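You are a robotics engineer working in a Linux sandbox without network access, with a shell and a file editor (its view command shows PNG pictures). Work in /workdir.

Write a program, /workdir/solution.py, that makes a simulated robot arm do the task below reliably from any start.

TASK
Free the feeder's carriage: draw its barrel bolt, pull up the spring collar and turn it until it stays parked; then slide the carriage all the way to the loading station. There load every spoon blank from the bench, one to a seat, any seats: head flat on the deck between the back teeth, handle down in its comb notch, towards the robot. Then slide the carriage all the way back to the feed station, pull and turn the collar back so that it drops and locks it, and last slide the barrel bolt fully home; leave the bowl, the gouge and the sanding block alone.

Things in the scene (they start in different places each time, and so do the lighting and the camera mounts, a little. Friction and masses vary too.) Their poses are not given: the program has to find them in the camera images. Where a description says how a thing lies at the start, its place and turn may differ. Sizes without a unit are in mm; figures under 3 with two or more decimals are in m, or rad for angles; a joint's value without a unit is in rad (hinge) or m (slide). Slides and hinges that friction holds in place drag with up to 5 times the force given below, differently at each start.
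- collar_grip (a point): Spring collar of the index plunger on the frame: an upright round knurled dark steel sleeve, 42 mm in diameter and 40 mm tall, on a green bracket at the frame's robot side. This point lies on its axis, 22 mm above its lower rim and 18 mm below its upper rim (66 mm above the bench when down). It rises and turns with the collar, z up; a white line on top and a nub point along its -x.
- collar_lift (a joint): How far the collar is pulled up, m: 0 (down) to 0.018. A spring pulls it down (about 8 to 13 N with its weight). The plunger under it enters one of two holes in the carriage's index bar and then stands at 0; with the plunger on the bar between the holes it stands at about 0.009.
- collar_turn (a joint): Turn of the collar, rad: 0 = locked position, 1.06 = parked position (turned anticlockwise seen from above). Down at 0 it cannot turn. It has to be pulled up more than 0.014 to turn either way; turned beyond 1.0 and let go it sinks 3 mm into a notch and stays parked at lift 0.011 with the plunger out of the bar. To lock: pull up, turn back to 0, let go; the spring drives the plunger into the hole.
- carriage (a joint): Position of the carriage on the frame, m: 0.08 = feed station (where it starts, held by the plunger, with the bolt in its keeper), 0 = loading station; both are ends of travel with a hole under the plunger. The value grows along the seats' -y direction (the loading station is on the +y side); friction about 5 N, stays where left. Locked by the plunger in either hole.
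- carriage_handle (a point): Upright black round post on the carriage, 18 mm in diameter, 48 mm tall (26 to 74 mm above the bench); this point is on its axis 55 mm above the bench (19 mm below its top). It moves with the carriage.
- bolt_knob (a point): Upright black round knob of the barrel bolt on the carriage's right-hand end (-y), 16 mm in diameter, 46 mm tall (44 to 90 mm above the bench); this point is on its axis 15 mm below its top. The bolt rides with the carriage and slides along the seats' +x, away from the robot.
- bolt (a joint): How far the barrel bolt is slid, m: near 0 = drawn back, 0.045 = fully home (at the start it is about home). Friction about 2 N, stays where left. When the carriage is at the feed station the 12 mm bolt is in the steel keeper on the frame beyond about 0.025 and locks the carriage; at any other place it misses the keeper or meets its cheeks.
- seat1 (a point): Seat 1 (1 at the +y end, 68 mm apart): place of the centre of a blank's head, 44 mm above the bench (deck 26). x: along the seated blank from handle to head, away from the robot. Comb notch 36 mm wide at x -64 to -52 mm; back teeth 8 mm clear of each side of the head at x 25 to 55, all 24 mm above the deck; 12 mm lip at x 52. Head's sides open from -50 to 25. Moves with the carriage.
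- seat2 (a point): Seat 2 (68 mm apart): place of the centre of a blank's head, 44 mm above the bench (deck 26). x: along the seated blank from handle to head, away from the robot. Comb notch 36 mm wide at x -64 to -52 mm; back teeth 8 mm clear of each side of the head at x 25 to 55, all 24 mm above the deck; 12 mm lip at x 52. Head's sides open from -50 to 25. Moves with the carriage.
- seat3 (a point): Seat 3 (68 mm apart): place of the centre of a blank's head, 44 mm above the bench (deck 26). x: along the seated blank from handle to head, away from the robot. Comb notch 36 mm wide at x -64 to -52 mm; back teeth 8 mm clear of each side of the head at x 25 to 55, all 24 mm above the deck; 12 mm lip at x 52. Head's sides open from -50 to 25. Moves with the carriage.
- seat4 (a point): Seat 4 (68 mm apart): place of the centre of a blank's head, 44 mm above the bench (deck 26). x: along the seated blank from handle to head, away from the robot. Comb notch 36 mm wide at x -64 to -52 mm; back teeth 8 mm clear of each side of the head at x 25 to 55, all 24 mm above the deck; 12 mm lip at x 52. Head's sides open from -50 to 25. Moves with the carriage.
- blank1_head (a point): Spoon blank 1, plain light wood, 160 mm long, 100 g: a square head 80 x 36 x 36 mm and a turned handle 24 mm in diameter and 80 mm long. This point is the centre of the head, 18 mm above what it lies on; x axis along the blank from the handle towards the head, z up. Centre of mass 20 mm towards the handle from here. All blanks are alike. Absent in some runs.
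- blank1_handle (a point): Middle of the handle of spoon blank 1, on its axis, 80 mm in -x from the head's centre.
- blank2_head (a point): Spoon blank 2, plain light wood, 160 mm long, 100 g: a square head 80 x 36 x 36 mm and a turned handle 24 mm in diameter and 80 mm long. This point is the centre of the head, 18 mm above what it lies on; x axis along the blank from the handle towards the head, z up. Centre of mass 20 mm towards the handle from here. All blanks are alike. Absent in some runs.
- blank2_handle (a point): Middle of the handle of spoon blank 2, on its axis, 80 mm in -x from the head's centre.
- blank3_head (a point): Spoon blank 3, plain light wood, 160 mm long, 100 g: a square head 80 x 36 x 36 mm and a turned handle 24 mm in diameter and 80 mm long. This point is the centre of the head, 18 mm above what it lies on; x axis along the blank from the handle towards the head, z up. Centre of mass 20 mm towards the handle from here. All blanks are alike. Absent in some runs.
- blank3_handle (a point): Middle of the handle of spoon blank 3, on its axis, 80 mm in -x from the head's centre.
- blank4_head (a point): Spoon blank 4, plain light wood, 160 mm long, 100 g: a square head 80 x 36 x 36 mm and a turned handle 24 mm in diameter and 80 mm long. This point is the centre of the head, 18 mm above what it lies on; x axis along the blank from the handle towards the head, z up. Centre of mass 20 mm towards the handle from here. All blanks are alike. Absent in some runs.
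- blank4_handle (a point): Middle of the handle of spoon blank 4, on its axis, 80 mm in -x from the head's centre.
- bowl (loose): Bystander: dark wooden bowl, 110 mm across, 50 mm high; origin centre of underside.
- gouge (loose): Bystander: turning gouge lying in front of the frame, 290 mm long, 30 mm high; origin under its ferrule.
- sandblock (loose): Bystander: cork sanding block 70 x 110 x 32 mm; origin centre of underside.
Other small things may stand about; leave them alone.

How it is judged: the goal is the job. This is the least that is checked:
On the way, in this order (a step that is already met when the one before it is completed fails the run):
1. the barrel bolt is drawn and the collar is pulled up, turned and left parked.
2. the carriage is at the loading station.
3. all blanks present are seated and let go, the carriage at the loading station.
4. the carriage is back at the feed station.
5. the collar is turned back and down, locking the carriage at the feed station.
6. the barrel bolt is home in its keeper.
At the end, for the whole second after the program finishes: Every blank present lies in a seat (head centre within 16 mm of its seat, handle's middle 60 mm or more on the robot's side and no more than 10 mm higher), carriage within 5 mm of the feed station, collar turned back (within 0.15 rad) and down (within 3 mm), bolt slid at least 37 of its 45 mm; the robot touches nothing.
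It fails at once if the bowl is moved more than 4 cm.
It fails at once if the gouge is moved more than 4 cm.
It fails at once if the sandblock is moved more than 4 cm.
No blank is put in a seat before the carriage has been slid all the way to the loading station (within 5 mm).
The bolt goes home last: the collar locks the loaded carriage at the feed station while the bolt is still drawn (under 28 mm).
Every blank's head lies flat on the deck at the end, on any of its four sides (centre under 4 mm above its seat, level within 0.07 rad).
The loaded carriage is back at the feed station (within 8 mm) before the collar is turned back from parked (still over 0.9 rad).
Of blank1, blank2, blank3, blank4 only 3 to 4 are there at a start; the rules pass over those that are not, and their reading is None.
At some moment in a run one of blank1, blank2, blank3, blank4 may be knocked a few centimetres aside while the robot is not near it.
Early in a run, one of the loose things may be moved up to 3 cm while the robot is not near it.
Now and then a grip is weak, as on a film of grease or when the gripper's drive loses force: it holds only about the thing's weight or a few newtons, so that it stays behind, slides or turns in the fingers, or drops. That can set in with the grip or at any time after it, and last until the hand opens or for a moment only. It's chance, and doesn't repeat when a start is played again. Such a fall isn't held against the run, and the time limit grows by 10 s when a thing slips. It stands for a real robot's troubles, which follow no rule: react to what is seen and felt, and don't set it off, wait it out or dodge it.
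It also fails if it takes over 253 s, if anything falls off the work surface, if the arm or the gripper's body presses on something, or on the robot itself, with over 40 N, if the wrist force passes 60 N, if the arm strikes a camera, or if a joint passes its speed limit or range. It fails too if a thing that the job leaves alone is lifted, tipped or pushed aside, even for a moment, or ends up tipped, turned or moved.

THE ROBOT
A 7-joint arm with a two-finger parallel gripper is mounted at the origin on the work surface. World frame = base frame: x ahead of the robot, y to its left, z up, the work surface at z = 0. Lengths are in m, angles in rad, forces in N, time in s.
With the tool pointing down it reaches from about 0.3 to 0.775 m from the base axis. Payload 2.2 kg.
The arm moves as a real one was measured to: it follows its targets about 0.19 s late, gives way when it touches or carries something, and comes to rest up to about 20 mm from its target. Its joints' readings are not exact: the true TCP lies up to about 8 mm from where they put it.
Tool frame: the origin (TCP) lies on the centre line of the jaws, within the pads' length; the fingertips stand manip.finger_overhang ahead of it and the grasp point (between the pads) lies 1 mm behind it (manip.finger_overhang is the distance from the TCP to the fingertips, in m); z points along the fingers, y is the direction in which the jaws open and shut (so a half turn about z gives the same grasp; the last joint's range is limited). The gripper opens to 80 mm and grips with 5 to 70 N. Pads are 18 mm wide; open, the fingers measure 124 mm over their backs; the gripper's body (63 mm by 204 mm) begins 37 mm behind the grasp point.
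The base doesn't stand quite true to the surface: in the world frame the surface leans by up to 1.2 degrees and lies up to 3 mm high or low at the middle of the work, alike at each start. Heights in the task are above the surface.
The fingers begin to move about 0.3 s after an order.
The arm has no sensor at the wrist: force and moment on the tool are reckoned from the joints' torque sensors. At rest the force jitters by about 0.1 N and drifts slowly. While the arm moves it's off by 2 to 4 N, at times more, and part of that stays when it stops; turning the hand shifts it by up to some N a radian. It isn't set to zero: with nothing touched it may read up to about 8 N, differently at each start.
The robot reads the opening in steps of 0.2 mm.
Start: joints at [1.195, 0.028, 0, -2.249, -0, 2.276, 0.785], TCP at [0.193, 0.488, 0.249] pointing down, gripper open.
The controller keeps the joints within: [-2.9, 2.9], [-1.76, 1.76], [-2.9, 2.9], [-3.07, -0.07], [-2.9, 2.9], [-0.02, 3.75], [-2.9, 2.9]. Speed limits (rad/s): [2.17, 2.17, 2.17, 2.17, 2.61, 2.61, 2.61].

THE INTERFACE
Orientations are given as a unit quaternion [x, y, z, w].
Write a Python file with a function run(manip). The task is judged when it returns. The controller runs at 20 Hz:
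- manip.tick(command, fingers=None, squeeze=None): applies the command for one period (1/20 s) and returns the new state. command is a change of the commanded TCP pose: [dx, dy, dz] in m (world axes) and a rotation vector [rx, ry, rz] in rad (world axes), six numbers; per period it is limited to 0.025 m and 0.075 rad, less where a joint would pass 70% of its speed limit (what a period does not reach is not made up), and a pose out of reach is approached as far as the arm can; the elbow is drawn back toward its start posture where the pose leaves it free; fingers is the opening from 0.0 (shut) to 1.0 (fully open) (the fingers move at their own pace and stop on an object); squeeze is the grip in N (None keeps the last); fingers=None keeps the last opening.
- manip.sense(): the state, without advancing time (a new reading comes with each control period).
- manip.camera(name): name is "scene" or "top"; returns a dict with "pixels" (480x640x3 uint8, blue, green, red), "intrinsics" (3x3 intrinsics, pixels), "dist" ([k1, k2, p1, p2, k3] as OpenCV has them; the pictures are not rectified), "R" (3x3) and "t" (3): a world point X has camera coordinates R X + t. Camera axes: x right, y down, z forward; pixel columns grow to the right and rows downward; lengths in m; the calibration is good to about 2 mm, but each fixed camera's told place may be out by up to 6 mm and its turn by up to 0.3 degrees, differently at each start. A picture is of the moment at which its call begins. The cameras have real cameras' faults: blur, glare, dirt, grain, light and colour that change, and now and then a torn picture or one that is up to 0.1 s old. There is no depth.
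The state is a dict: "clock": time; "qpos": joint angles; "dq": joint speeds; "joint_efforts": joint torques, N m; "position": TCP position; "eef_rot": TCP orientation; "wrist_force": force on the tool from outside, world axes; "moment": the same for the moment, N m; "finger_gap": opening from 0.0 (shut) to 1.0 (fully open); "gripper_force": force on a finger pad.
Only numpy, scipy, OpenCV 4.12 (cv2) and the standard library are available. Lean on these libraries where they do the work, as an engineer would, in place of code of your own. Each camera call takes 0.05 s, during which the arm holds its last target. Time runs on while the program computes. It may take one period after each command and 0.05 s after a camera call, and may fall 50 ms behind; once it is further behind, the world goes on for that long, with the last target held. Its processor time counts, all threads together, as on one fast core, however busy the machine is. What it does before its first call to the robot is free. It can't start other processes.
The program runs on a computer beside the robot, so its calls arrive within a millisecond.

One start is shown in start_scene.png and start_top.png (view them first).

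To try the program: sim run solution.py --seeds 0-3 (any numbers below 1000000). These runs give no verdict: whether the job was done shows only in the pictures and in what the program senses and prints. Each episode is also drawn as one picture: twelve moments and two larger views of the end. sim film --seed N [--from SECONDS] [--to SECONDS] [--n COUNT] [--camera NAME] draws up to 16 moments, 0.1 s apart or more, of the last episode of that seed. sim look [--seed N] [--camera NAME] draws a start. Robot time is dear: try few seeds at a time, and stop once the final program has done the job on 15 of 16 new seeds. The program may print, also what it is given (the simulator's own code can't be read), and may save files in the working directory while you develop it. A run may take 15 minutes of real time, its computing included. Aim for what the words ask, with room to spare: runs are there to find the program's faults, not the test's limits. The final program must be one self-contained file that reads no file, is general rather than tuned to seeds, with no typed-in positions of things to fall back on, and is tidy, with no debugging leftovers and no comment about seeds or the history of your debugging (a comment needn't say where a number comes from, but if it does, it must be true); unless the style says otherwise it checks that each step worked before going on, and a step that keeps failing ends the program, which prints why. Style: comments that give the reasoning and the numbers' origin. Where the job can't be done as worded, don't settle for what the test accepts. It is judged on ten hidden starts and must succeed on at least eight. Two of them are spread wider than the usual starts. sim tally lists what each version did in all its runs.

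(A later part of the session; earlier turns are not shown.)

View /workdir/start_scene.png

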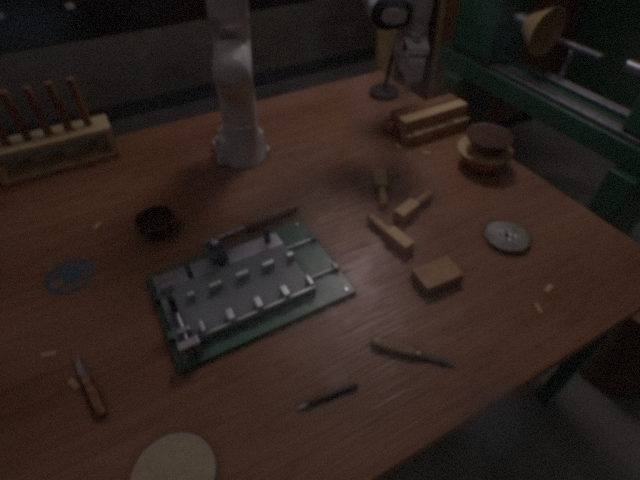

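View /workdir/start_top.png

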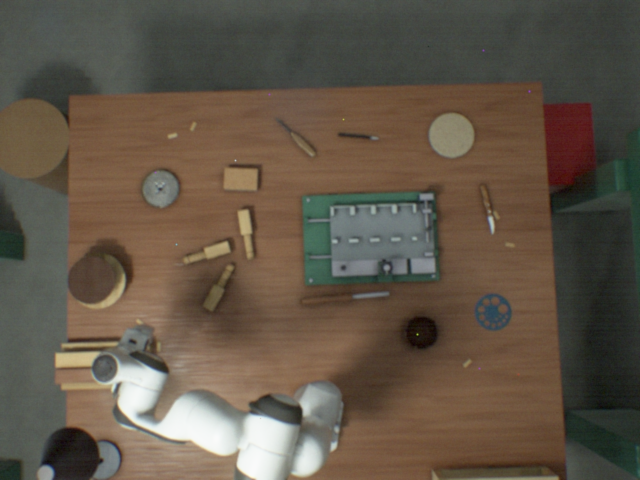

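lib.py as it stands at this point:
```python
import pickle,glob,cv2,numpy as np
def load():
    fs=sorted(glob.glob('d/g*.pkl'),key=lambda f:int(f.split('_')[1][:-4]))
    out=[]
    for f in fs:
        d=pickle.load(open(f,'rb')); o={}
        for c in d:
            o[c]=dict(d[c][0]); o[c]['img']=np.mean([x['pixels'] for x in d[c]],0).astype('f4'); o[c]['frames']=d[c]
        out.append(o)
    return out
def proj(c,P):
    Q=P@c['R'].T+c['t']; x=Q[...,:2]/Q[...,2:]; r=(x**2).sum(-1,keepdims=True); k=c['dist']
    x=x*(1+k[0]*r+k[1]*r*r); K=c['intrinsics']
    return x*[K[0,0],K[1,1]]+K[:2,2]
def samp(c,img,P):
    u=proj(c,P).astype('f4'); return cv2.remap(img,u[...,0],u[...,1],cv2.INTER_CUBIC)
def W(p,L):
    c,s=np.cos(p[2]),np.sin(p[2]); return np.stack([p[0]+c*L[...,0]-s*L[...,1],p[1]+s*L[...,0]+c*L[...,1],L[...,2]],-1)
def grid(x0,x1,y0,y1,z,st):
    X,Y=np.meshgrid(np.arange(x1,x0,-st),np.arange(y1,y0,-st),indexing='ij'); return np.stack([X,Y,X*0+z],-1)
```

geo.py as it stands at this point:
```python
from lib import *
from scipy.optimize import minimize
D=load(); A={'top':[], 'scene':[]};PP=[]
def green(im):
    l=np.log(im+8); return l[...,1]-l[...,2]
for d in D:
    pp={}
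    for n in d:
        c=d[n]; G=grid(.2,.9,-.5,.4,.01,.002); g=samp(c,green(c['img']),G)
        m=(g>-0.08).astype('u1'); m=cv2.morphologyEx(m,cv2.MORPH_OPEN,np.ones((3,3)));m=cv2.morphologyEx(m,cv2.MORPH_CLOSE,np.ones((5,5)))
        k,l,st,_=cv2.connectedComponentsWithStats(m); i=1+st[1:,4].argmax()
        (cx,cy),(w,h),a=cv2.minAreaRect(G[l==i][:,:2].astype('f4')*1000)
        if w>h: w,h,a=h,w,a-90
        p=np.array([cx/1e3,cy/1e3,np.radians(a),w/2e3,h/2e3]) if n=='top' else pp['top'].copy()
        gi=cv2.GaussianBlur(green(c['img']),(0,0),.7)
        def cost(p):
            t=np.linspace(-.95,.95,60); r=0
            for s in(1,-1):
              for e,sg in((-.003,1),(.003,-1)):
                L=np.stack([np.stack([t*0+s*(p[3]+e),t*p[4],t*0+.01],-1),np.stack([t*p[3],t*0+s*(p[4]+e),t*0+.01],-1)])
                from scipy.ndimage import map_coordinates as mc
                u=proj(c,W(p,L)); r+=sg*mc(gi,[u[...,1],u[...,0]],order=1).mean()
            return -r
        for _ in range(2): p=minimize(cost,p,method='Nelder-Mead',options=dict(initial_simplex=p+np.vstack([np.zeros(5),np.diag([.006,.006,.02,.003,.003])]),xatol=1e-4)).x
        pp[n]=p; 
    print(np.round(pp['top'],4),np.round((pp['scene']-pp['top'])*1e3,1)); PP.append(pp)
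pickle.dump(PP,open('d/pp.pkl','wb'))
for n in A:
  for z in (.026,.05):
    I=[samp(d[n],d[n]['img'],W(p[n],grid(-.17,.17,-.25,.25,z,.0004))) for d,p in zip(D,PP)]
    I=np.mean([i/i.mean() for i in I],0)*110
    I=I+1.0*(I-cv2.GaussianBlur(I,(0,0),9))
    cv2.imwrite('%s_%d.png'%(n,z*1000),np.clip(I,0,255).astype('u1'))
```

```bash
cd /workdir; cat > p_head.py <<'E'
"""Unlock the spoon-blank feeder, load it and lock it again.

The cameras find the feeder and the blanks; everything they see is expressed
relative to the feeder, which cancels most of their calibration error.  The arm
then finds the feeder's collar by touch, which ties its own readings to the same
frame.  Each mechanism is driven to its end stop by force and checked afterwards.

Feeder frame: origin on the bench under the middle of the seat row at the feed
station, x along a seated blank, y towards the loading station.  Units: m, rad, N, s.
"""
from collections import deque, namedtuple

import cv2
import numpy as np
from scipy.ndimage import map_coordinates
from scipy.optimize import minimize
from scipy.spatial.transform import Rotation

# Sizes from the task description.
SEAT_Y = (0.102, 0.034, -0.034, -0.102)
TRAVEL, BOLT_TRAVEL = 0.080, 0.045
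DECK_Z, TEETH_Z, HEAD = 0.026, 0.050, 0.036
COLLAR_WIDTH, POST_WIDTH, KNOB_WIDTH, HANDLE_WIDTH = 0.042, 0.018, 0.016, 0.024
JAW_MAX = 0.080

# The feeder's layout in its own frame, measured in rectified pictures of both
# cameras averaged over 14 starts (the two agree to about 1 mm).
PLATE, PLATE_Z = (-0.194, 0.101, -0.209, 0.231), 0.010  # x from, x to, y from, y to
COLLAR = np.array([-0.150, -0.030])
POST = np.array([-0.1445, 0.105])   # carriage at the feed station
KNOB = np.array([-0.031, -0.172])   # carriage at the feed station, bolt home
CAP_Z = 0.089                       # top of the cap on the collar, collar down
DECK_END = 0.144                    # y of the deck's +y edge at the feed station


class Failure(Exception):
    """A step that cannot be completed; the message says why."""


def wrap(angle):
    return (angle + np.pi) % (2 * np.pi) - np.pi


def place(pose, points):
    """Points (..., 2 or 3) given in the planar frame pose = (x, y, yaw), in its parent."""
    points = np.asarray(points, float)
    c, s = np.cos(pose[2]), np.sin(pose[2])
    out = points.copy()
    out[..., 0] = pose[0] + c * points[..., 0] - s * points[..., 1]
    out[..., 1] = pose[1] + s * points[..., 0] + c * points[..., 1]
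    return out


def inverse(pose):
    return np.r_[place((0, 0, -pose[2]), -np.asarray(pose[:2])), -pose[2]]


def compose(outer, inner):
    return np.r_[place(outer, inner[:2]), wrap(outer[2] + inner[2])]

E
cat > p_vis.py <<'E'

# ---------------------------------------------------------------- vision

def edge(start, end, z):
    """Pairs of points 3 mm (a pixel) left and right of an edge, one pair every 4 mm."""
    start, end = np.array(start), np.array(end)
    length = np.linalg.norm(end - start)
    count = max(2, round(length / 0.004))
    along = start + np.outer((np.arange(count) + 0.5) / count, end - start)
    left = np.array([start[1] - end[1], end[0] - start[0]]) * 0.003 / length
    return np.stack([np.c_[along + side * left, np.full(count, z)] for side in (1, -1)])


def outline(x0, x1, y0, y1, z):
    """The edges of a rectangle (-y, +x, +y, -x side), the inside on their left."""
    corners = [(x0, y0), (x1, y0), (x1, y1), (x0, y1)]
    return [edge(corners[i], corners[(i + 1) % 4], z) for i in range(4)]


def blank_edges(floor):
    """Head's side, end and side, then handle's side, end and side, of a blank on `floor`."""
    # A cylinder's outline is at the height of its axis, but only its upper part is well lit.
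    return (outline(-0.040, 0.040, -HEAD / 2, HEAD / 2, floor + HEAD)[:3]
            + [outline(-0.120, -0.044, -0.011, 0.011, floor + 0.022)[i] for i in (2, 3, 0)])


PLATE_EDGES = np.hstack(outline(*PLATE, PLATE_Z))
TEETH_EDGES = np.hstack([e for y in (-0.068, 0.0, 0.068)
                         for e in (outline(0.025, 0.055, y - 0.008, y + 0.008, TEETH_Z)
                                   + outline(-0.064, -0.052, y - 0.016, y + 0.016, TEETH_Z))])


class View:
    """An averaged picture of one camera, addressed by points of a planar frame."""

    def __init__(self, manip, name, frame=(0.0, 0.0, 0.0), count=5):
        shots = [manip.camera(name) for _ in range(count)]
        self.calibration, self.frame = shots[0], np.array(frame)
        picture = np.mean([shot["pixels"] for shot in shots], axis=0, dtype=np.float32)
        # Differences of logarithms do not depend on the strength of the light.
        blue, green, red = cv2.split(np.log(cv2.GaussianBlur(picture, (0, 0), 0.6) + 8))
        self.bright = green         # blanks against the bench, teeth against the deck
        self.green = green - red    # the base plate against the bench
        self.warm = red - blue      # wood against the feeder

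    def pixels(self, points):
        c = self.calibration
        ray = place(self.frame, points) @ c["R"].T + c["t"]
        xy = ray[..., :2] / ray[..., 2:]
        r2 = (xy ** 2).sum(-1, keepdims=True)
        k1, k2, _, _, k3 = c["dist"]    # both lenses have radial distortion only
        xy = xy * (1 + r2 * (k1 + r2 * (k2 + r2 * k3)))
        return xy * np.diag(c["intrinsics"])[:2] + c["intrinsics"][:2, 2]

    def sample(self, channel, points):
        uv = self.pixels(points)
        return map_coordinates(channel, [uv[..., 1], uv[..., 0]], order=1, mode="nearest")

    def contrast(self, channel, pose, edges, scale):
        """Inside minus outside along edges, saturated so that no single spot can dominate."""
        inside, outside = self.sample(channel, place(pose, edges))
        return np.tanh((inside - outside) / scale)


def raster(area, step, z):
    x, y = np.meshgrid(np.arange(area[0], area[1], step), np.arange(area[2], area[3], step))
    return np.dstack([x, y, np.full_like(x, z)])


def maximise(score, start, steps):
    simplex = start + np.vstack([np.zeros(len(start)), np.diag(steps)])
    best = minimize(lambda p: -score(p), start, method="Nelder-Mead",
                    options=dict(initial_simplex=simplex, xatol=3e-4, fatol=1e-3, maxfev=200))
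    return best.x, -best.fun


def find_feeder(view):
    """The feeder's pose as this camera sees it, and how much of its outline fits (0 to 1)."""
    # Coarse: the plate's outline, at each turn, against the whole of the arm's reach.
    step, half = 0.005, 0.28
    grid = raster((0.05, 1.05, -0.75, 0.65), step, PLATE_Z)
    picture = cv2.GaussianBlur(view.sample(view.green, grid), (0, 0), 1.0)
    centre = np.array([np.mean(PLATE[:2]), np.mean(PLATE[2:]), 0.0])
    found = []
    for yaw in np.arange(-0.6, 0.61, 0.04):
        cells = np.round((place((half, half, yaw), PLATE_EDGES - centre)[..., :2]) / step).astype(int)
        kernel = np.zeros((round(2 * half / step) + 1,) * 2, np.float32)
        for sign, side in zip((1, -1), cells):
            np.add.at(kernel, (side[:, 1], side[:, 0]), sign)
        _, value, _, (col, row) = cv2.minMaxLoc(cv2.filter2D(picture, -1, kernel))
        found.append((value, compose(np.r_[grid[row, col, :2], yaw], -centre)))
    pose = max(found, key=lambda f: f[0])[1]

    # Fine: the outline first, then also the white teeth, which are what a blank must fit.
    def plate(p):
        return view.contrast(view.green, p, PLATE_EDGES, 0.3).mean()

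    def teeth(p):
        return view.contrast(view.bright, p, TEETH_EDGES, 0.3).mean()

    pose, _ = maximise(plate, pose, (0.004, 0.004, 0.02))
    pose, _ = maximise(lambda p: plate(p) + teeth(p), pose, (0.002, 0.002, 0.005))
    return pose, np.mean(view.contrast(view.green, pose, PLATE_EDGES, 0.1) > 0.4)


def carriage_shift(view):
    """How far the carriage is from the feed station, by the deck's edge against the plate."""
    rim = np.hstack([edge((x0, DECK_END), (x0 - 0.035, DECK_END), DECK_Z) for x0 in (-0.005, -0.125)])
    shifts = np.arange(-0.010, TRAVEL + 0.006, 0.0005)
    fit = [view.contrast(view.green, (0, s, 0), rim, -0.2).mean()
           + view.contrast(view.bright, (0, s, 0), TEETH_EDGES, 0.3).mean() for s in shifts]
    return shifts[np.argmax(fit)]


def blank_candidates(view, channel, area, z, scale):
    """Rough poses at which all six edges of a blank are lighter inside than outside."""
    step = 0.003
    grid = raster(area, step, z)
    picture = view.sample(channel, grid)
    rows, cols = picture.shape
    size = int(np.hypot(rows, cols))
    best, heading = np.zeros(picture.shape, np.float32), np.zeros(picture.shape, np.float32)

    def at(image, x, y):
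        return np.roll(image, (-y, -x), axis=(0, 1))

    for degrees in range(0, 180, 6):
        turn = cv2.getRotationMatrix2D((cols / 2, rows / 2), degrees, 1)
        turn[:, 2] += ((size - cols) / 2, (size - rows) / 2)
        turned = cv2.warpAffine(picture, turn, (size, size), borderMode=cv2.BORDER_REPLICATE)
        # Steps across and along the blank, averaged over an edge; sizes are in 3 mm cells.
        across = cv2.blur(np.tanh((at(turned, 0, 2) - at(turned, 0, -2)) / scale), (23, 1))
        along = cv2.blur(np.tanh((at(turned, 2, 0) - at(turned, -2, 0)) / scale), (1, 7))
        head = np.minimum(at(across, 0, -6), -at(across, 0, 6))
        handle = np.minimum(at(across, 0, -4), -at(across, 0, 4))
        for way in (1, -1):
            parts = (head, at(handle, -27 * way, 0), -way * at(along, 13 * way, 0), way * at(along, -39 * way, 0))
            score = cv2.warpAffine((sum(parts) + 2 * np.minimum.reduce(parts)) / 6, turn, (cols, rows),
                                   flags=cv2.INTER_LINEAR | cv2.WARP_INVERSE_MAP)
            heading[score > best] = np.radians(degrees if way > 0 else degrees - 180)
            best = np.maximum(best, score)
    peaks = np.argwhere((best == cv2.dilate(best, np.ones((9, 9)))) & (best > 0.25))
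    peaks = sorted(peaks, key=lambda p: -best[p[0], p[1]])[:12]
    return [np.r_[grid[r, c, :2], heading[r, c]] for r, c in peaks]
E
cat > off.py <<'E'
import lib,time,cv2,numpy as np
exec(open('p_head.py').read()+open('p_vis.py').read())
class M:
    def __init__(s,d): s.d=d; s.i=0
    def camera(s,n): s.i+=1; return s.d[n]['frames'][s.i%8]
D=lib.load()
for k,d in enumerate(D):
    m=M(d); t=time.time(); T=View(m,'top');S=View(m,'scene'); (a,qa),(b,qb)=find_feeder(T),find_feeder(S); t1=time.time()
    T.frame=a;S.frame=b
    print(k,a.round(4),((b-a)*1e3).round(1),round(qa,2),round(qb,2),round(carriage_shift(T),4),round(carriage_shift(S),4),round(t1-t,2))
    C=blank_candidates(T,T.bright,(-.5,.35,.1,.95),.03,.15); print('   ',round(time.time()-t1,2))
    E=blank_edges(0)
    for c in C:
        p,s=maximise(lambda p:T.contrast(T.bright,p,np.hstack(E),.3).mean(),c,(.004,.004,.05))
        q,s2=maximise(lambda p:S.contrast(S.bright,p,np.hstack(E),.3).mean(),p,(.003,.003,.03))
        print('    ',p.round(3),round(s,2),np.round([T.contrast(T.bright,p,e,.1).mean() for e in E],2),'|',round(s2,2),((q-p)*1e3).round(0),np.round([S.contrast(S.bright,q,e,.1).mean() for e in E],2))
E
python3 off.py
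```

```text
0 [ 0.5749 -0.2386 -0.0608] [-10.   -0.6   6.6] 1.0 0.97 -0.0005 0.0005 0.27
    0.35
     [-0.157  0.684  2.279] 0.68 [0.98 0.97 0.99 0.96 0.95 0.94] | 0.51 [-12.  17.   5.] [0.94 0.57 0.84 0.92 0.88 0.93]
     [-0.173  0.365 -3.131] 0.74 [0.99 0.98 1.   0.99 0.88 0.98] | 0.66 [-9.  6. -6.] [0.96 0.95 0.98 0.99 0.96 0.91]
     [-0.268  0.578 -3.012] 0.64 [0.88 0.93 1.   0.99 0.88 0.96] | 0.37 [-14.  12.   8.] [0.43 0.34 0.91 0.97 0.89 0.57]
     [ 0.015  0.536 -0.036] 0.67 [1.   0.99 0.98 0.94 0.52 0.96] | 0.53 [ -6.   8. -35.] [1.   0.97 0.66 0.8  0.47 0.99]
     [-0.094  0.36   0.004] 0.35 [-0.33  0.55  0.96 -0.13  0.97  1.  ] | 0.39 [  6.   8. -45.] [ 0.99  0.75 -0.05  0.18  0.12  0.98]
     [-0.065  0.547 -3.16 ] 0.36 [0.07 0.3  0.96 0.41 0.99 0.98] | 0.35 [-11.   4. -43.] [ 0.17  0.43  0.87  0.99  0.95 -0.01]
     [-0.102  0.628 -0.906] 0.34 [ 0.96  0.62 -0.33  0.98  0.98  0.22] | 0.18 [  3.   8. 115.] [ 0.93  0.43 -0.59  0.52 -0.03  0.28]
     [-0.379  0.787  0.733] 0.26 [ 0.56  0.59  0.51 -0.08  0.51  0.68] | 0.03 [  50.   13. -256.] [-0.18 -0.03  0.16 -0.07  0.89  0.11]
     [-0.18   0.762  1.909] 0.23 [0.24 0.78 0.   0.54 0.94 0.61] | 0.51 [ 11. -61. 374.] [0.94 0.57 0.84 0.92 0.88 0.93]
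     [-0.173  0.365  3.152] 0.74 [0.99 0.98 1.   0.99 0.88 0.98] | 0.66 [-9.  6. -6.] [0.96 0.95 0.98 0.99 0.96 0.91]
     [-0.308  0.94   2.198] 0.34 [0.44 0.08 0.16 0.82 0.82 0.98] | 0.26 [-31.  10. 132.] [0.58 0.52 0.49 0.03 0.62 0.91]
     [-0.19   0.595  0.084] 0.33 [ 0.99  0.51 -0.36  0.9   0.95  0.45] | 0.3 [  2.  -0. -95.] [ 0.98  0.66 -0.02  0.02  0.08  0.96]
1 [ 0.6317 -0.1553  0.0536] [  9.6 -13.3   7. ] 1.0 0.92 -0.0005 -0.0005 0.36
    0.25
     [-0.247  0.378  2.543] 0.76 [1.   0.98 0.99 0.99 0.98 0.99] | 0.47 [-4.  5. -8.] [0.93 0.3  0.81 0.89 0.83 0.9 ]
     [-0.081  0.615  0.955] 0.81 [1.   0.99 1.   0.99 0.96 1.  ] | 0.35 [-4.  6. 20.] [ 0.94  0.95  0.79  0.36 -0.24  0.84]
     [-0.047  0.38  -3.067] 0.83 [1.   1.   1.   1.   0.98 0.99] | 0.63 [-3.  3.  6.] [0.98 0.98 0.98 0.96 0.91 0.92]
     [-0.164  0.45  -2.422] 0.79 [1.   0.99 1.   0.99 0.92 1.  ] | 0.49 [-1.  4. 69.] [0.89 0.95 0.85 0.82 0.98 0.88]
     [-0.107  0.502  0.807] 0.42 [0.88 0.46 0.65 0.11 0.97 0.98] | 0.3 [   7.   -7. -330.] [ 0.75  0.81  0.53 -0.1   0.96  0.79]
     [-0.122  0.549 -2.203] 0.43 [ 0.98  0.75 -0.06  1.    0.98  0.06] | 0.12 [  9.  -0. -90.] [ 0.28  0.48  0.79  0.48 -0.6  -0.41]
     [0.031 0.389 0.18 ] 0.46 [ 0.99  0.5  -0.1   0.47  0.97  0.99] | 0.36 [  -8.   -1. -143.] [ 0.96 -0.09  0.09  0.38  0.99  0.99]
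     [-0.18   0.339 -0.481] 0.35 [ 0.98  0.6  -0.22  0.15  0.91  0.95] | 0.23 [14. -4.  3.] [ 0.84  0.33 -0.18  0.35 -0.05  0.83]
     [-0.065  0.372  0.478] 0.25 [0.35 0.35 0.6  0.17 0.98 0.32] | 0.24 [  2.   3. -18.] [0.54 0.33 0.7  0.26 0.8  0.33]
     [-0.138  0.335 -2.619] 0.26 [0.26 0.91 0.31 0.33 0.49 0.61] | 0.21 [  2.   4. 154.] [0.28 0.91 0.25 0.25 0.72 0.64]
     [-0.073  0.651 -1.452] 0.22 [0.3  0.65 0.64 0.2  0.93 0.31] | 0.12 [-3. -0. 89.] [ 0.37  0.79  0.45 -0.15  0.58  0.1 ]
     [-0.217  0.383 -2.164] 0.29 [-0.05  1.    0.44  0.4   0.53  0.77] | 0.2 [ -1.   5. 109.] [-0.05  0.92  0.4   0.66  0.55  0.4 ]
2 [ 0.5618 -0.2603 -0.047 ] [-5.6  1.   5.4] 1.0 0.97 0.0 -0.0005 0.34
    0.25
     [ 0.085  0.31  -1.364] 0.8 [1.   1.   0.99 0.99 0.84 0.99] | 0.72 [-5.  4. 28.] [0.99 1.   0.99 1.   0.87 0.92]
     [-0.105  0.486 -2.846] 0.8 [0.99 1.   1.   1.   0.87 0.99] | 0.54 [-6.  5. 26.] [0.88 0.89 0.98 0.99 0.61 0.9 ]
     [-0.08   0.327 -0.458] 0.78 [1.   1.   0.99 0.99 0.67 1.  ] | 0.68 [ -6.   4. -19.] [1.   0.99 0.98 0.92 0.47 0.95]
     [-0.138  0.627 -0.486] 0.74 [1.   0.98 0.98 0.97 0.47 1.  ] | 0.6 [ -6.   5. -24.] [1.   0.96 0.94 0.74 0.05 0.98]
     [0.073 0.386 1.67 ] 0.43 [-0.12  0.45  1.    0.99  1.   -0.01] | 0.32 [ -7.  -3. 154.] [ 0.99  0.59 -0.14 -0.13  0.86  0.68]
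     [-0.148  0.369  2.696] 0.37 [-0.49  0.47  0.99 -0.08  0.99  0.99] | 0.3 [-16.  12. -43.] [-0.14 -0.03  0.8  -0.08  0.99  0.98]
     [-0.033  0.511  0.417] 0.46 [ 1.    0.53 -0.29  0.34  1.    1.  ] | 0.39 [   2.   -9. -300.] [0.96 0.56 0.62 0.21 0.13 0.98]
     [-0.386  0.863 -1.046] 0.33 [0.62 0.61 0.73 0.51 0.39 0.55] | 0.19 [ -17.   21. -317.] [ 0.59  0.08  0.68  0.62 -0.05  0.43]
     [-0.353  0.832 -0.927] 0.32 [0.45 0.51 0.78 0.76 0.28 0.52] | 0.19 [ -50.   52. -437.] [ 0.59  0.08  0.68  0.62 -0.05  0.43]
     [-0.426  0.921  2.268] 0.29 [ 0.41  0.35  0.43  0.78 -0.05  0.74] | 0.04 [  29.   -6. -173.] [ 0.33  0.2   0.3  -0.06 -0.21 -0.05]
     [-0.377  0.786 -2.821] 0.31 [0.57 0.59 0.81 0.25 0.92 0.24] | 0.2 [ -18.    9. -281.] [-0.02  0.84  0.82  0.3   0.24  0.27]
     [-0.394  0.882  2.381] 0.31 [0.59 0.85 0.67 0.08 0.92 0.8 ] | 0.09 [ 10. -17.  91.] [0.24 0.44 0.09 0.36 0.64 0.03]
3 [ 0.6214 -0.235   0.0113] [3.7 5.7 3. ] 1.0 0.96 0.0 -0.0005 0.46
    0.34
     [-0.135  0.499  0.513] 0.8 [1.   0.99 1.   0.99 0.99 1.  ] | 0.57 [ -3.   0. -20.] [0.99 0.95 0.94 0.82 0.9  0.98]
     [-0.044  0.556 -0.508] 0.82 [1.   1.   1.   0.99 0.95 1.  ] | 0.72 [ -8.   2. -20.] [1.   0.95 0.99 0.89 0.77 0.99]
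     [-0.273  0.652 -2.999] 0.84 [0.99 1.   1.   1.   0.9  0.99] | 0.58 [-2.  1. 33.] [0.96 0.97 0.99 0.97 0.82 0.87]
     [-0.078  0.401 -2.429] 0.76 [0.99 1.   1.   0.99 0.9  0.99] | 0.63 [-3.  0. 45.] [0.95 0.99 0.99 0.98 0.95 0.93]
     [-0.135  0.499  0.513] 0.8 [1.   0.99 1.   0.99 0.99 1.  ] | 0.57 [ -3.   0. -20.] [0.99 0.95 0.94 0.82 0.9  0.98]
     [-0.014  0.447  0.709] 0.38 [-0.4   0.46  0.98  0.15  1.    0.99] | 0.49 [  -6.   -5. -191.] [1.   0.71 0.76 0.13 0.98 0.98]
     [-0.111  0.597  2.728] 0.43 [-0.34  0.76  0.98  0.33  0.96  0.99] | 0.28 [ 3.  1. -7.] [-0.2   0.93  0.89  0.21  0.27  0.74]
     [-0.208  0.466 -2.605] 0.39 [-0.38  0.68  0.99 -0.2   1.    1.  ] | 0.43 [ 10. -14. 226.] [0.67 0.7  0.98 0.89 0.98 0.04]
     [-0.198  0.666  0.233] 0.46 [ 1.    0.53 -0.21  0.08  1.    1.  ] | 0.4 [  24.  -13. -341.] [ 1.    0.26  0.64  0.36 -0.03  0.96]
     [-0.186  0.474 -2.738] 0.4 [0.09 0.48 1.   0.69 0.86 0.21] | 0.43 [-12. -23. 356.] [0.68 0.7  0.98 0.89 0.98 0.02]
     [-0.428  0.764 -2.46 ] 0.3 [0.27 0.54 0.75 0.39 0.84 0.54] | 0.05 [  9.  -1. 214.] [ 0.26  0.05  0.26  0.35  0.07 -0.33]
     [-0.409  0.82   1.132] 0.38 [0.29 0.94 0.19 0.98 0.67 0.73] | 0.17 [ -4.  75. 273.] [0.44 0.11 0.21 0.53 0.99 0.4 ]
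4 [ 0.5521 -0.2429 -0.057 ] [ 1.7 -0.2 12.8] 1.0 0.78 -0.0015 0.0005 0.45
    0.31
     [0.01  0.547 2.131] 0.74 [0.98 1.   0.96 1.   0.94 0.99] | 0.59 [ -1.   7. -15.] [1.   0.18 0.57 0.99 0.89 1.  ]
     [-0.06   0.703  2.021] 0.67 [0.99 0.98 0.92 0.99 0.99 0.98] | 0.47 [ -6.  17. -16.] [0.95 0.54 0.68 0.75 0.4  0.99]
     [ 0.052  0.481 -0.936] 0.38 [ 0.94  0.54 -0.19  0.26  0.98  0.96] | 0.37 [  11.  -18. -117.] [-0.09  0.07  0.97  0.99 -0.08  0.42]
     [-0.031  0.415  0.162] 0.64 [0.98 0.99 1.   0.91 0.47 0.97] | 0.52 [ -2.   6. -24.] [0.99 0.99 0.93 0.6  0.11 0.96]
     [0.027 0.464 0.593] 0.26 [0.4  1.   0.23 0.49 0.61 0.35] | 0.24 [  5.   3. -94.] [0.22 1.   0.2  0.28 0.41 0.77]
     [-0.474  0.784 -1.177] 0.43 [0.28 0.82 0.65 0.84 0.36 0.95] | 0.32 [ -34.   63. -278.] [ 0.65  0.82  0.9   0.98  0.01 -0.17]
     [ 0.163  0.444 -0.193] 0.18 [0.45 0.62 0.14 0.27 0.83 0.26] | 0.27 [ 4.  2. 40.] [0.73 0.98 0.2  0.13 0.86 0.15]
     [-0.02   0.634 -1.209] 0.31 [ 0.95  0.78 -0.69  0.99  0.85 -0.13] | 0.31 [-8.  2. 18.] [-0.16  0.33  0.95  0.95  0.05  0.14]
     [-0.488  0.825  1.695] 0.34 [0.5  0.82 0.96 0.1  0.74 0.68] | 0.19 [-16.  38. -54.] [0.98 0.1  0.36 0.   0.21 0.17]
     [0.086 0.46  2.934] 0.16 [0.16 0.61 0.22 0.38 0.76 0.08] | 0.22 [-5.  6.  2.] [0.15 0.26 0.14 0.69 0.97 0.19]
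     [-0.167  0.101  1.126] 0.14 [ 0.33  0.69  0.3   0.23 -0.36  0.1 ] | 0.32 [ 29.   2. 141.] [0.21 0.93 0.62 0.77 0.98 0.11]
     [-0.481  0.774 -0.805] 0.22 [ 0.23  0.98  0.32  0.61  0.04 -0.  ] | 0.28 [  9.  14. -11.] [0.65 0.06 0.94 0.45 0.55 0.43]
5 [ 0.5653 -0.1348 -0.0311] [ 1.9 -3.  13.8] 1.0 0.97 -0.0005 -0.0005 0.36
    0.31
     [-0.027  0.394  3.065] 0.76 [0.98 0.99 1.   1.   0.96 0.98] | 0.61 [-6.  4.  0.] [0.94 0.81 0.98 0.99 0.96 0.77]
     [0.068 0.288 0.114] 0.8 [1.   0.99 0.99 0.99 0.8  1.  ] | 0.59 [ -3.   1. -32.] [1.   0.98 0.88 0.86 0.54 0.95]
     [-0.196  0.398  2.143] 0.69 [0.95 0.96 1.   0.99 0.99 0.97] | 0.67 [-5.  9. 12.] [0.97 0.88 0.99 0.94 0.97 0.99]
     [0.052 0.388 0.004] 0.42 [ 0.98  0.67  0.12 -0.03  0.8   1.  ] | 0.41 [   4.   -4. -177.] [ 1.    0.78 -0.04  0.2   0.01  0.99]
     [0.091 0.291 0.12 ] 0.58 [0.74 0.44 0.75 0.9  0.29 0.95] | 0.43 [  2.   2. -17.] [ 0.88 -0.    0.48  0.56  0.34  0.99]
     [-0.008  0.279 -3.088] 0.42 [ 0.42  0.45  0.96  1.    0.98 -0.11] | 0.35 [-11.   4.  50.] [-0.11  0.26  0.84  1.    1.   -0.1 ]
     [ 0.015  0.281 -2.924] 0.38 [0.84 0.49 0.72 0.11 0.88 0.71] | 0.37 [ 9. -4. 57.] [ 0.75  0.39  0.99  0.59  0.94 -0.23]
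     [-0.282  0.736  0.615] 0.22 [0.19 0.78 0.18 0.38 0.91 0.52] | 0.06 [ -10.  -10. -240.] [-0.08 -0.01  0.14 -0.01  0.85  0.28]
     [-0.423  0.91   1.716] 0.39 [0.71 1.   0.76 0.24 0.35 0.86] | 0.54 [  29.    1. -252.] [ 0.98  1.    0.97  0.58 -0.03  0.98]
     [-0.342  0.687 -2.292] 0.29 [0.57 0.97 0.69 0.2  0.27 0.2 ] | 0.18 [-41.  -2. 174.] [ 0.39  0.96  0.73 -0.53 -0.2   0.52]
     [-0.472  0.708  1.579] 0.19 [ 0.24  0.77  0.35  0.15 -0.04  0.56] | 0.17 [ -4.  18. -73.] [ 0.77  0.12  0.25 -0.42 -0.13  0.68]
     [-0.147  0.335 -1.022] 0.34 [ 0.99  0.66 -0.38  0.96  0.94  0.07] | 0.39 [ -0. -12.   6.] [-0.13  0.61  0.99  0.96  0.03  0.41]
6 [ 0.539  -0.2561 -0.0122] [4.1 5.4 5.9] 1.0 0.86 0.0 0.0005 0.48
    0.33
     [-0.053  0.316 -1.977] 0.79 [0.99 1.   1.   0.99 0.95 0.99] | 0.42 [-1.  2. 55.] [0.62 0.86 0.96 0.94 0.68 0.68]
     [-0.093  0.459 -1.4  ] 0.76 [0.98 1.   1.   1.   0.85 0.99] | 0.46 [-1.  3. 45.] [0.68 0.95 0.99 0.97 0.18 0.57]
     [-0.017  0.386  1.174] 0.37 [-0.61  0.57  0.99 -0.06  1.    1.  ] | 0.31 [   1.   -3. -210.] [ 0.93  0.3   0.6  -0.08  0.66  0.88]
     [0.075 0.568 0.074] 0.69 [1.   1.   0.99 0.96 0.31 0.98] | 0.46 [ -3.   3. -14.] [0.96 0.98 0.87 0.67 0.3  0.94]
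     [-0.449  0.841  1.607] 0.41 [0.62 0.81 0.86 0.1  0.92 0.84] | 0.17 [   3.   35. -246.] [ 0.92  0.31  0.45 -0.1  -0.08  0.18]
     [-0.441  0.799 -1.291] 0.45 [0.16 0.7  0.81 0.7  0.35 0.99] | 0.34 [  -9.   67. -198.] [ 0.75  0.92  0.91  0.98  0.13 -0.16]
     [-0.11   0.536  1.902] 0.38 [ 0.94  0.52 -0.02  0.06  0.88  0.98] | 0.3 [  -3.   13. -141.] [ 0.77 -0.01 -0.03  0.03  0.97  1.  ]
     [-0.032  0.487  1.653] 0.26 [0.35 0.39 0.61 0.6  0.89 0.35] | 0.23 [ 12.   4. -67.] [0.17 0.66 0.72 0.31 0.57 0.73]
     [-0.196  0.897 -1.246] 0.25 [0.58 0.69 0.38 0.54 0.19 0.39] | 0.05 [ -4.  20. -12.] [-0.07  0.39  0.52  0.28 -0.07 -0.32]
     [-0.296  0.82  -0.727] 0.3 [0.37 0.75 0.44 0.78 1.   0.06] | 0.04 [ 23. -31. 364.] [-0.01  0.5   0.13  0.19  0.56 -0.17]
     [-1.000e-03  5.660e-01 -3.162e+00] 0.37 [-0.3   0.16  0.99  0.99  0.99  0.35] | 0.27 [-15.  -6. 204.] [-0.04  0.62  0.67  0.95  0.99  0.18]
     [-0.024  0.422 -1.38 ] 0.24 [0.67 0.6  0.58 0.16 0.27 0.41] | 0.19 [10. -9. 76.] [0.35 0.75 0.37 0.02 0.24 0.78]
7 [ 0.6066 -0.1418 -0.0295] [-3.3  4.6  1.9] 1.0 0.96 -0.0005 0.0005 0.31
    0.27
     [-0.188  0.46   1.254] 0.83 [1.   0.99 1.   1.   0.99 0.99] | 0.48 [-5.  8. -9.] [0.62 0.97 0.9  0.96 1.   0.89]
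     [-0.268  0.49   1.493] 0.81 [0.98 0.98 1.   1.   0.98 1.  ] | 0.48 [-7.  9. 48.] [0.55 0.97 0.96 0.87 1.   0.95]
     [-0.047  0.312  2.869] 0.8 [0.99 0.99 1.   1.   0.86 0.99] | 0.76 [  0.   3. -11.] [0.99 0.76 1.   1.   0.78 1.  ]
     [-0.003  0.431  2.512] 0.78 [0.98 1.   1.   1.   0.85 0.99] | 0.79 [ -5.   6. -17.] [0.99 0.93 1.   1.   0.76 1.  ]
     [-0.209  0.385 -1.762] 0.42 [0.95 0.61 0.12 0.03 0.94 0.98] | 0.38 [ 6. -2. 38.] [ 0.97  0.96  0.89  0.47  0.13 -0.04]
     [-0.263  0.41  -1.614] 0.44 [ 0.99  0.61  0.68  0.98  0.96 -0.11] | 0.34 [   0.    1. -109.] [ 0.95  0.97  0.78  0.29  0.65 -0.28]
     [ 0.06   0.385 -0.569] 0.45 [0.99 0.45 0.02 0.02 1.   1.  ] | 0.44 [ -2.   1. -12.] [0.98 0.57 0.28 0.22 0.11 1.  ]
     [-0.266  0.413 -1.446] 0.43 [0.99 0.68 0.39 0.01 0.54 0.89] | 0.34 [ 1. -9. 67.] [0.77 0.91 0.95 0.45 0.09 0.28]
     [-0.388  0.69   0.717] 0.25 [0.29 0.82 0.49 0.07 0.69 0.41] | 0.09 [-14.  11. 358.] [ 0.42  0.45  0.26  0.32  0.12 -0.18]
     [-0.371  0.699 -0.888] 0.41 [0.28 0.89 0.9  0.87 0.89 0.25] | 0.04 [ 0.  2. 60.] [-0.32 -0.11  0.23  0.24  0.47  0.3 ]
     [-0.003  0.431  2.512] 0.78 [0.98 1.   1.   1.   0.85 0.99] | 0.79 [ -5.   6. -17.] [0.99 0.93 1.   1.   0.76 1.  ]
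     [-0.424  0.744  2.172] 0.31 [0.78 0.77 0.2  0.46 0.98 0.19] | 0.11 [ 28. -29. -45.] [0.61 0.11 0.09 0.37 0.09 0.05]
8 [ 0.657  -0.1555  0.032 ] [ 9.2 -1.8  3.8] 1.0 0.96 -0.0005 -0.0005 0.38
    0.28
     [-0.148  0.505 -2.473] 0.8 [1.   0.99 1.   0.99 0.99 0.99] | 0.46 [-1.  1. 20.] [0.87 0.97 0.9  0.97 0.97 0.64]
     [-0.056  0.309 -2.539] 0.8 [1.   0.99 1.   0.96 0.99 1.  ] | 0.57 [-2.  1. 16.] [0.96 0.99 0.97 0.97 0.96 0.82]
     [-0.248  0.407  1.261] 0.74 [1.   1.   0.99 0.97 0.8  0.99] | 0.49 [  1.  -1. -21.] [0.97 0.88 0.9  0.77 0.82 0.95]
     [-0.081  0.548  0.664] 0.4 [-0.53  0.62  0.97  0.18  1.    1.  ] | 0.36 [   1.   -5. -229.] [ 0.97  0.93  0.65 -0.05  0.95  0.81]
     [-0.398  0.726  0.643] 0.28 [0.44 0.57 0.54 0.22 0.87 0.29] | 0.09 [-14.  12. -21.] [ 0.3   0.64  0.09 -0.03  0.36  0.34]
     [0.012 0.348 0.603] 0.41 [-0.48  0.59  0.99  0.07  1.    1.  ] | 0.43 [  -1.   -2. -195.] [0.97 0.93 0.62 0.08 0.97 0.92]
     [-0.413  0.74   0.841] 0.4 [0.12 1.   0.56 0.69 0.86 0.67] | 0.09 [  -1.    8. -104.] [ 0.31  0.54  0.11 -0.    0.63  0.3 ]
     [-0.487  0.788  2.882] 0.28 [ 0.7  -0.26  0.53  0.32  0.94  0.6 ] | 0.11 [-26. -18. 236.] [-0.05  0.84  0.39  0.05  0.64  0.15]
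     [-0.431  0.77  -0.251] 0.4 [0.44 0.19 0.52 0.92 0.98 0.58] | 0.04 [  6.  -5. -42.] [ 0.08  0.51  0.17  0.17 -0.27 -0.09]
     [-0.148  0.505 -2.473] 0.8 [1.   0.99 1.   0.99 0.99 0.99] | 0.46 [-1.  1. 21.] [0.87 0.97 0.9  0.97 0.97 0.65]
     [-0.431  0.77  -0.25 ] 0.4 [0.44 0.19 0.52 0.91 0.98 0.58] | 0.04 [  6.  -5. -44.] [ 0.08  0.51  0.17  0.17 -0.27 -0.09]
     [-0.454  0.673 -2.25 ] 0.33 [ 0.89  0.5  -0.41  0.37  1.    0.57] | 0.11 [-35.  20. 148.] [-0.06  0.77  0.36  0.14  0.41  0.43]
9 [ 0.5894 -0.2189  0.0304] [-8.   1.4 11.1] 1.0 0.97 0.0 0.0 0.44
    0.3
     [0.071 0.422 1.419] 0.72 [0.99 0.97 0.98 0.98 0.98 1.  ] | 0.73 [-4.  6.  4.] [0.97 0.96 1.   0.8  0.95 1.  ]
     [ 0.007  0.471 -2.223] 0.76 [0.97 1.   1.   0.99 0.84 0.99] | 0.49 [-2.  6. 69.] [0.67 0.94 1.   0.99 0.61 0.66]
     [-0.118  0.514  1.967] 0.53 [0.94 0.91 0.97 0.88 0.97 0.85] | 0.63 [-5. 10. 17.] [1.   1.   0.92 0.58 0.9  1.  ]
     [-0.202  0.602 -2.966] 0.58 [0.76 0.74 1.   1.   0.58 0.88] | 0.39 [-8.  7. 22.] [0.64 0.56 0.93 0.98 0.83 0.14]
     [ 0.066  0.34  -1.762] 0.29 [ 0.96  0.59 -0.7   1.    0.82  0.05] | 0.43 [-8.  3. 88.] [-0.02  0.68  1.    1.   -0.    0.36]
     [0.051 0.536 1.055] 0.39 [ 0.95  0.51 -0.09  0.17  0.9   0.96] | 0.35 [   4.    5. -230.] [ 0.96 -0.    0.02  0.13  0.96  1.  ]
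     [-0.128  0.541  1.958] 0.39 [0.61 0.96 0.68 0.82 0.3  0.66] | 0.63 [  5. -17.  26.] [1.   1.   0.92 0.58 0.9  1.  ]
     [0.071 0.422 1.419] 0.72 [0.99 0.97 0.98 0.98 0.98 1.  ] | 0.73 [-4.  6.  4.] [0.97 0.96 1.   0.8  0.95 1.  ]
     [-0.334  0.803 -1.463] 0.28 [ 0.58  0.7   0.14  0.69 -0.04  0.67] | 0.51 [-25.   8.  24.] [ 0.93  0.81  0.97  0.98 -0.04  0.83]
     [0.115 0.502 2.401] 0.17 [0.07 0.89 0.21 0.2  0.97 0.22] | 0.23 [  16.   28. -268.] [ 0.12 -0.07  0.63  0.05  0.96  0.53]
     [-0.063  0.453 -2.751] 0.2 [0.08 0.91 0.37 0.26 0.96 0.26] | 0.16 [-11.   1.  82.] [ 0.24 -0.1  -0.06  0.64  0.98  0.29]
     [-0.49   0.897  2.459] 0.18 [0.17 0.09 0.4  0.06 0.81 0.59] | 0.23 [-70. -14. 391.] [-0.08  0.98  0.07  0.94  0.92  0.02]
10 [ 0.5851 -0.1529 -0.0474] [4.9 2.8 9.8] 1.0 0.95 -0.0005 0.0 0.45
    0.35
     [0.061 0.398 1.682] 0.75 [0.99 0.97 0.97 0.99 0.99 1.  ] | 0.63 [ -2.   3. -20.] [0.99 0.88 0.94 0.86 0.93 0.99]
     [-0.041  0.585  1.376] 0.8 [0.99 0.99 0.99 1.   0.97 1.  ] | 0.56 [ -3.   5. -28.] [0.99 0.9  0.91 0.94 0.96 0.95]
     [-0.138  0.502  2.14 ] 0.75 [0.98 0.98 1.   1.   0.99 0.96] | 0.55 [-2.  6. -2.] [0.92 0.41 0.93 0.94 0.87 0.99]
     [-0.168  0.356  1.03 ] 0.81 [1.   0.99 1.   0.99 0.91 1.  ] | 0.45 [ -2.   3. -39.] [0.93 0.99 0.94 0.6  0.16 0.93]
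     [-0.063  0.508 -1.761] 0.41 [-0.27  0.77  0.99  0.23  0.98  0.99] | 0.39 [ 12.  -9. 190.] [ 0.68  0.85  0.96  0.94 -0.13  0.18]
     [-0.092  0.437 -1.049] 0.37 [ 0.99  0.72 -0.38  0.99  0.97  0.01] | 0.32 [  4. -15.  10.] [ 0.09  0.47  0.98  0.85 -0.07  0.32]
     [-0.214  0.292 -2.088] 0.4 [-0.45  0.55  0.99  0.05  1.    1.  ] | 0.29 [ 16.  -1. 298.] [0.36 0.49 0.84 0.78 0.98 0.34]
     [ 0.062  0.318 -1.468] 0.38 [-0.54  0.67  0.99  0.29  0.97  0.98] | 0.36 [ 5. -6. 14.] [-0.21  0.58  0.99  0.98 -0.12  0.17]
     [-0.168  0.356  1.03 ] 0.81 [1.   0.99 1.   0.99 0.91 1.  ] | 0.45 [ -2.   3. -39.] [0.93 0.99 0.94 0.6  0.16 0.93]
     [-0.107  0.399  0.652] 0.29 [0.16 0.93 0.24 0.54 0.82 0.6 ] | 0.2 [   3.    8. -230.] [0.17 0.99 0.18 0.43 0.68 0.37]
     [-0.454  0.923  1.7  ] 0.52 [ 0.99  0.99 -0.02  0.46  0.27  1.  ] | 0.32 [  26.    3. -209.] [ 0.77  0.97  0.62  0.71 -0.01  0.68]
     [-0.19   0.325 -2.255] 0.39 [0.44 0.24 1.   0.46 0.5  0.22] | 0.27 [  3.  -9. 553.] [0.65 0.43 0.83 0.55 0.15 0.47]
11 [ 0.5376 -0.243  -0.0562] [ 7.1 -4.   7.8] 1.0 0.96 -0.0005 0.0 0.32
    0.25
     [0.008 0.338 3.074] 0.7 [1.   0.98 0.98 0.98 0.95 1.  ] | 0.81 [ -3.   1. -15.] [1.   0.99 0.99 1.   1.   0.99]
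     [-0.167  0.598  2.079] 0.64 [0.97 0.96 0.97 0.98 0.88 0.98] | 0.63 [-2.  3. -1.] [0.97 0.79 0.93 0.97 0.87 0.99]
     [-0.033  0.699  0.091] 0.61 [0.96 0.99 0.99 0.97 0.74 0.94] | 0.49 [ -4.   4. -11.] [0.9  0.98 0.97 0.74 0.55 0.92]
     [-0.124  0.33  -0.151] 0.61 [0.9  1.   1.   0.98 0.9  0.91] | 0.74 [ -5.   2. -18.] [0.98 0.99 0.99 0.92 0.94 1.  ]
     [-0.136  0.526 -1.08 ] 0.33 [-0.33  0.55  0.97  0.06  0.96  0.98] | 0.45 [18. -3. 62.] [0.93 0.61 0.95 0.97 0.07 0.25]
     [-0.111  0.694 -3.132] 0.3 [-0.2   0.43  0.94  0.96  0.98  0.13] | 0.26 [ -7. -13. 351.] [ 0.55 -0.19  0.59  0.82  0.98  0.17]
     [ 0.088  0.339 -0.096] 0.31 [ 0.94  0.56 -0.67  0.99  0.97  0.  ] | 0.34 [   8.   -6. -125.] [ 1.    0.79 -0.67  0.99  0.19  0.14]
     [ 0.008  0.338 -3.21 ] 0.7 [1.   0.98 0.98 0.98 0.95 1.  ] | 0.81 [ -3.   1. -15.] [1.   0.99 0.99 1.   1.   0.99]
     [-0.2    0.335  3.153] 0.31 [ 0.91  0.5  -0.14  0.2   0.99  0.84] | 0.35 [ -0.   8. -42.] [0.34 0.84 0.94 0.23 0.37 0.68]
     [-0.407  0.909 -1.137] 0.21 [0.67 0.25 0.31 0.04 0.4  0.44] | 0.26 [  12.  -52. -180.] [0.72 0.26 0.67 0.71 0.4  0.56]
     [-0.408  0.836  2.672] 0.14 [ 0.44  0.43 -0.05  0.25  0.84  0.34] | 0.16 [  30.  -10. -136.] [ 0.52  0.49  0.31  0.7   0.58 -0.02]
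     [-0.469  0.783 -1.137] 0.33 [0.23 0.6  0.36 0.69 0.36 0.92] | 0.31 [ -2.  15. 119.] [0.62 0.43 0.95 0.45 0.39 0.41]
12 [ 0.6445 -0.2108 -0.0431] [ 5.6 -6.2  9.1] 1.0 0.97 0.0005 -0.001 0.39
    0.26
     [ 0.016  0.322 -1.618] 0.77 [1.   0.99 1.   0.98 0.99 0.99] | 0.52 [-1. -1. 12.] [0.91 0.7  0.98 0.99 0.9  0.72]
     [-0.203  0.507 -2.385] 0.76 [1.   0.99 0.99 0.99 0.96 0.99] | 0.38 [  2.  -0. -30.] [0.79 0.95 0.52 0.93 0.99 0.65]
     [-0.153  0.655  0.119] 0.73 [0.95 0.98 0.99 1.   0.93 1.  ] | 0.38 [ 1. -1. 34.] [0.15 1.   0.84 0.77 0.9  0.94]
     [-0.182  0.422  0.568] 0.74 [0.98 0.97 1.   0.99 0.75 0.99] | 0.36 [ 2. -1.  5.] [0.35 0.98 0.84 0.79 0.8  0.86]
     [-0.231  0.639 -3.015] 0.37 [ 0.98  0.66 -0.42  0.97  0.99  0.11] | 0.38 [  8. -11. -68.] [0.77 0.66 0.89 0.89 0.9  0.12]
     [-0.14   0.557  0.77 ] 0.38 [-0.49  0.65  0.97  0.21  0.98  0.99] | 0.31 [11. -8. 49.] [ 0.94  0.94  0.8  -0.29  0.81  0.57]
     [-0.496  0.712 -2.34 ] 0.34 [0.34 0.24 0.52 0.36 0.99 0.61] | 0.02 [   6.   -6. -264.] [ 0.09 -0.09  0.21 -0.07 -0.02  0.07]
     [-0.473  0.731  0.462] 0.16 [ 0.57  0.09  0.67 -0.31  0.23  0.21] | 0.15 [  16.  -25. -532.] [0.59 0.59 0.31 0.19 0.24 0.22]
     [-0.439  0.757  0.719] 0.29 [0.13 0.96 0.55 0.18 0.48 0.58] | 0.05 [-11.  17.  -1.] [ 0.18  0.3  -0.    0.05  0.24  0.19]
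     [0.027 0.402 1.562] 0.39 [-0.43  0.62  0.98  0.27  0.99  1.  ] | 0.37 [ -4.  -9. -94.] [0.98 0.8  0.19 0.24 0.87 0.85]
     [-0.245  0.373 -2.572] 0.33 [ 0.98  0.42 -0.6   0.99  0.94  0.04] | 0.25 [  9.  -7. -84.] [ 0.68  0.48  0.84  0.66  0.83 -0.08]
     [-0.454  0.771  0.935] 0.43 [0.12 1.   0.5  0.71 0.75 0.83] | 0.19 [   2.  -62. 1426.] [0.68 0.43 0.73 0.06 0.06 0.05]
13 [ 0.5982 -0.1726 -0.0281] [-6.3 -3.4  4.2] 1.0 0.97 0.0 -0.0005 0.48
    0.35
     [-0.054  0.313 -2.79 ] 0.78 [0.99 0.99 1.   1.   0.91 0.99] | 0.59 [-4.  2. 17.] [0.93 0.9  0.99 0.99 0.84 0.9 ]
     [-0.145  0.487  2.448] 0.7 [0.97 0.94 0.99 1.   0.91 0.96] | 0.74 [-6.  6. -8.] [0.99 0.98 0.93 1.   0.97 0.97]
     [-0.13   0.58   0.148] 0.61 [1.   0.95 0.88 0.87 0.51 0.99] | 0.49 [ -5.   3. -45.] [0.99 0.97 0.82 0.64 0.46 0.97]
     [0.019 0.347 0.33 ] 0.37 [ 0.99  0.6  -0.39  0.98  0.98  0.12] | 0.41 [   2.  -15. -148.] [ 0.99  0.82  0.54 -0.01  0.36  0.99]
     [-0.145  0.487  2.448] 0.7 [0.97 0.94 0.99 1.   0.91 0.96] | 0.74 [-6.  6. -8.] [0.99 0.98 0.93 1.   0.97 0.97]
     [-0.079  0.441 -0.718] 0.36 [ 0.99  0.47 -0.39  0.98  0.96  0.22] | 0.31 [ 4. -3. 22.] [ 1.    0.58 -0.39  0.54  0.03  0.31]
     [-0.408  0.792 -1.093] 0.33 [0.64 0.46 0.62 0.21 0.32 0.91] | 0.33 [  -6.   16. -283.] [0.85 0.11 0.91 0.88 0.11 0.53]
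     [-0.38   0.758 -1.008] 0.28 [0.53 0.66 0.46 0.21 0.36 0.74] | 0.33 [ -35.   15. -381.] [0.83 0.1  0.93 0.89 0.01 0.58]
     [-0.202  0.541  2.318] 0.26 [0.26 0.26 0.02 0.99 0.97 0.01] | 0.22 [ 20.  -5. -18.] [-0.15  0.11  0.3   0.5   0.27  0.91]
     [-0.419  0.831  2.014] 0.28 [ 0.17 -0.1   0.75  0.55  0.77  0.57] | 0.1 [ 6. -0. 12.] [ 0.65  0.36  0.69 -0.11 -0.25 -0.32]
     [-0.397  0.738 -1.472] 0.37 [0.78 0.96 0.23 0.97 0.04 0.74] | 0.41 [-16.  -3.  73.] [0.89 0.95 0.91 0.91 0.03 0.63]
     [-0.142  0.861  0.115] 0.18 [0.51 0.36 0.25 0.33 0.65 0.74] | 0.23 [ 17.  42. 611.] [0.37 0.52 0.38 0.6  0.4  0.77]
```

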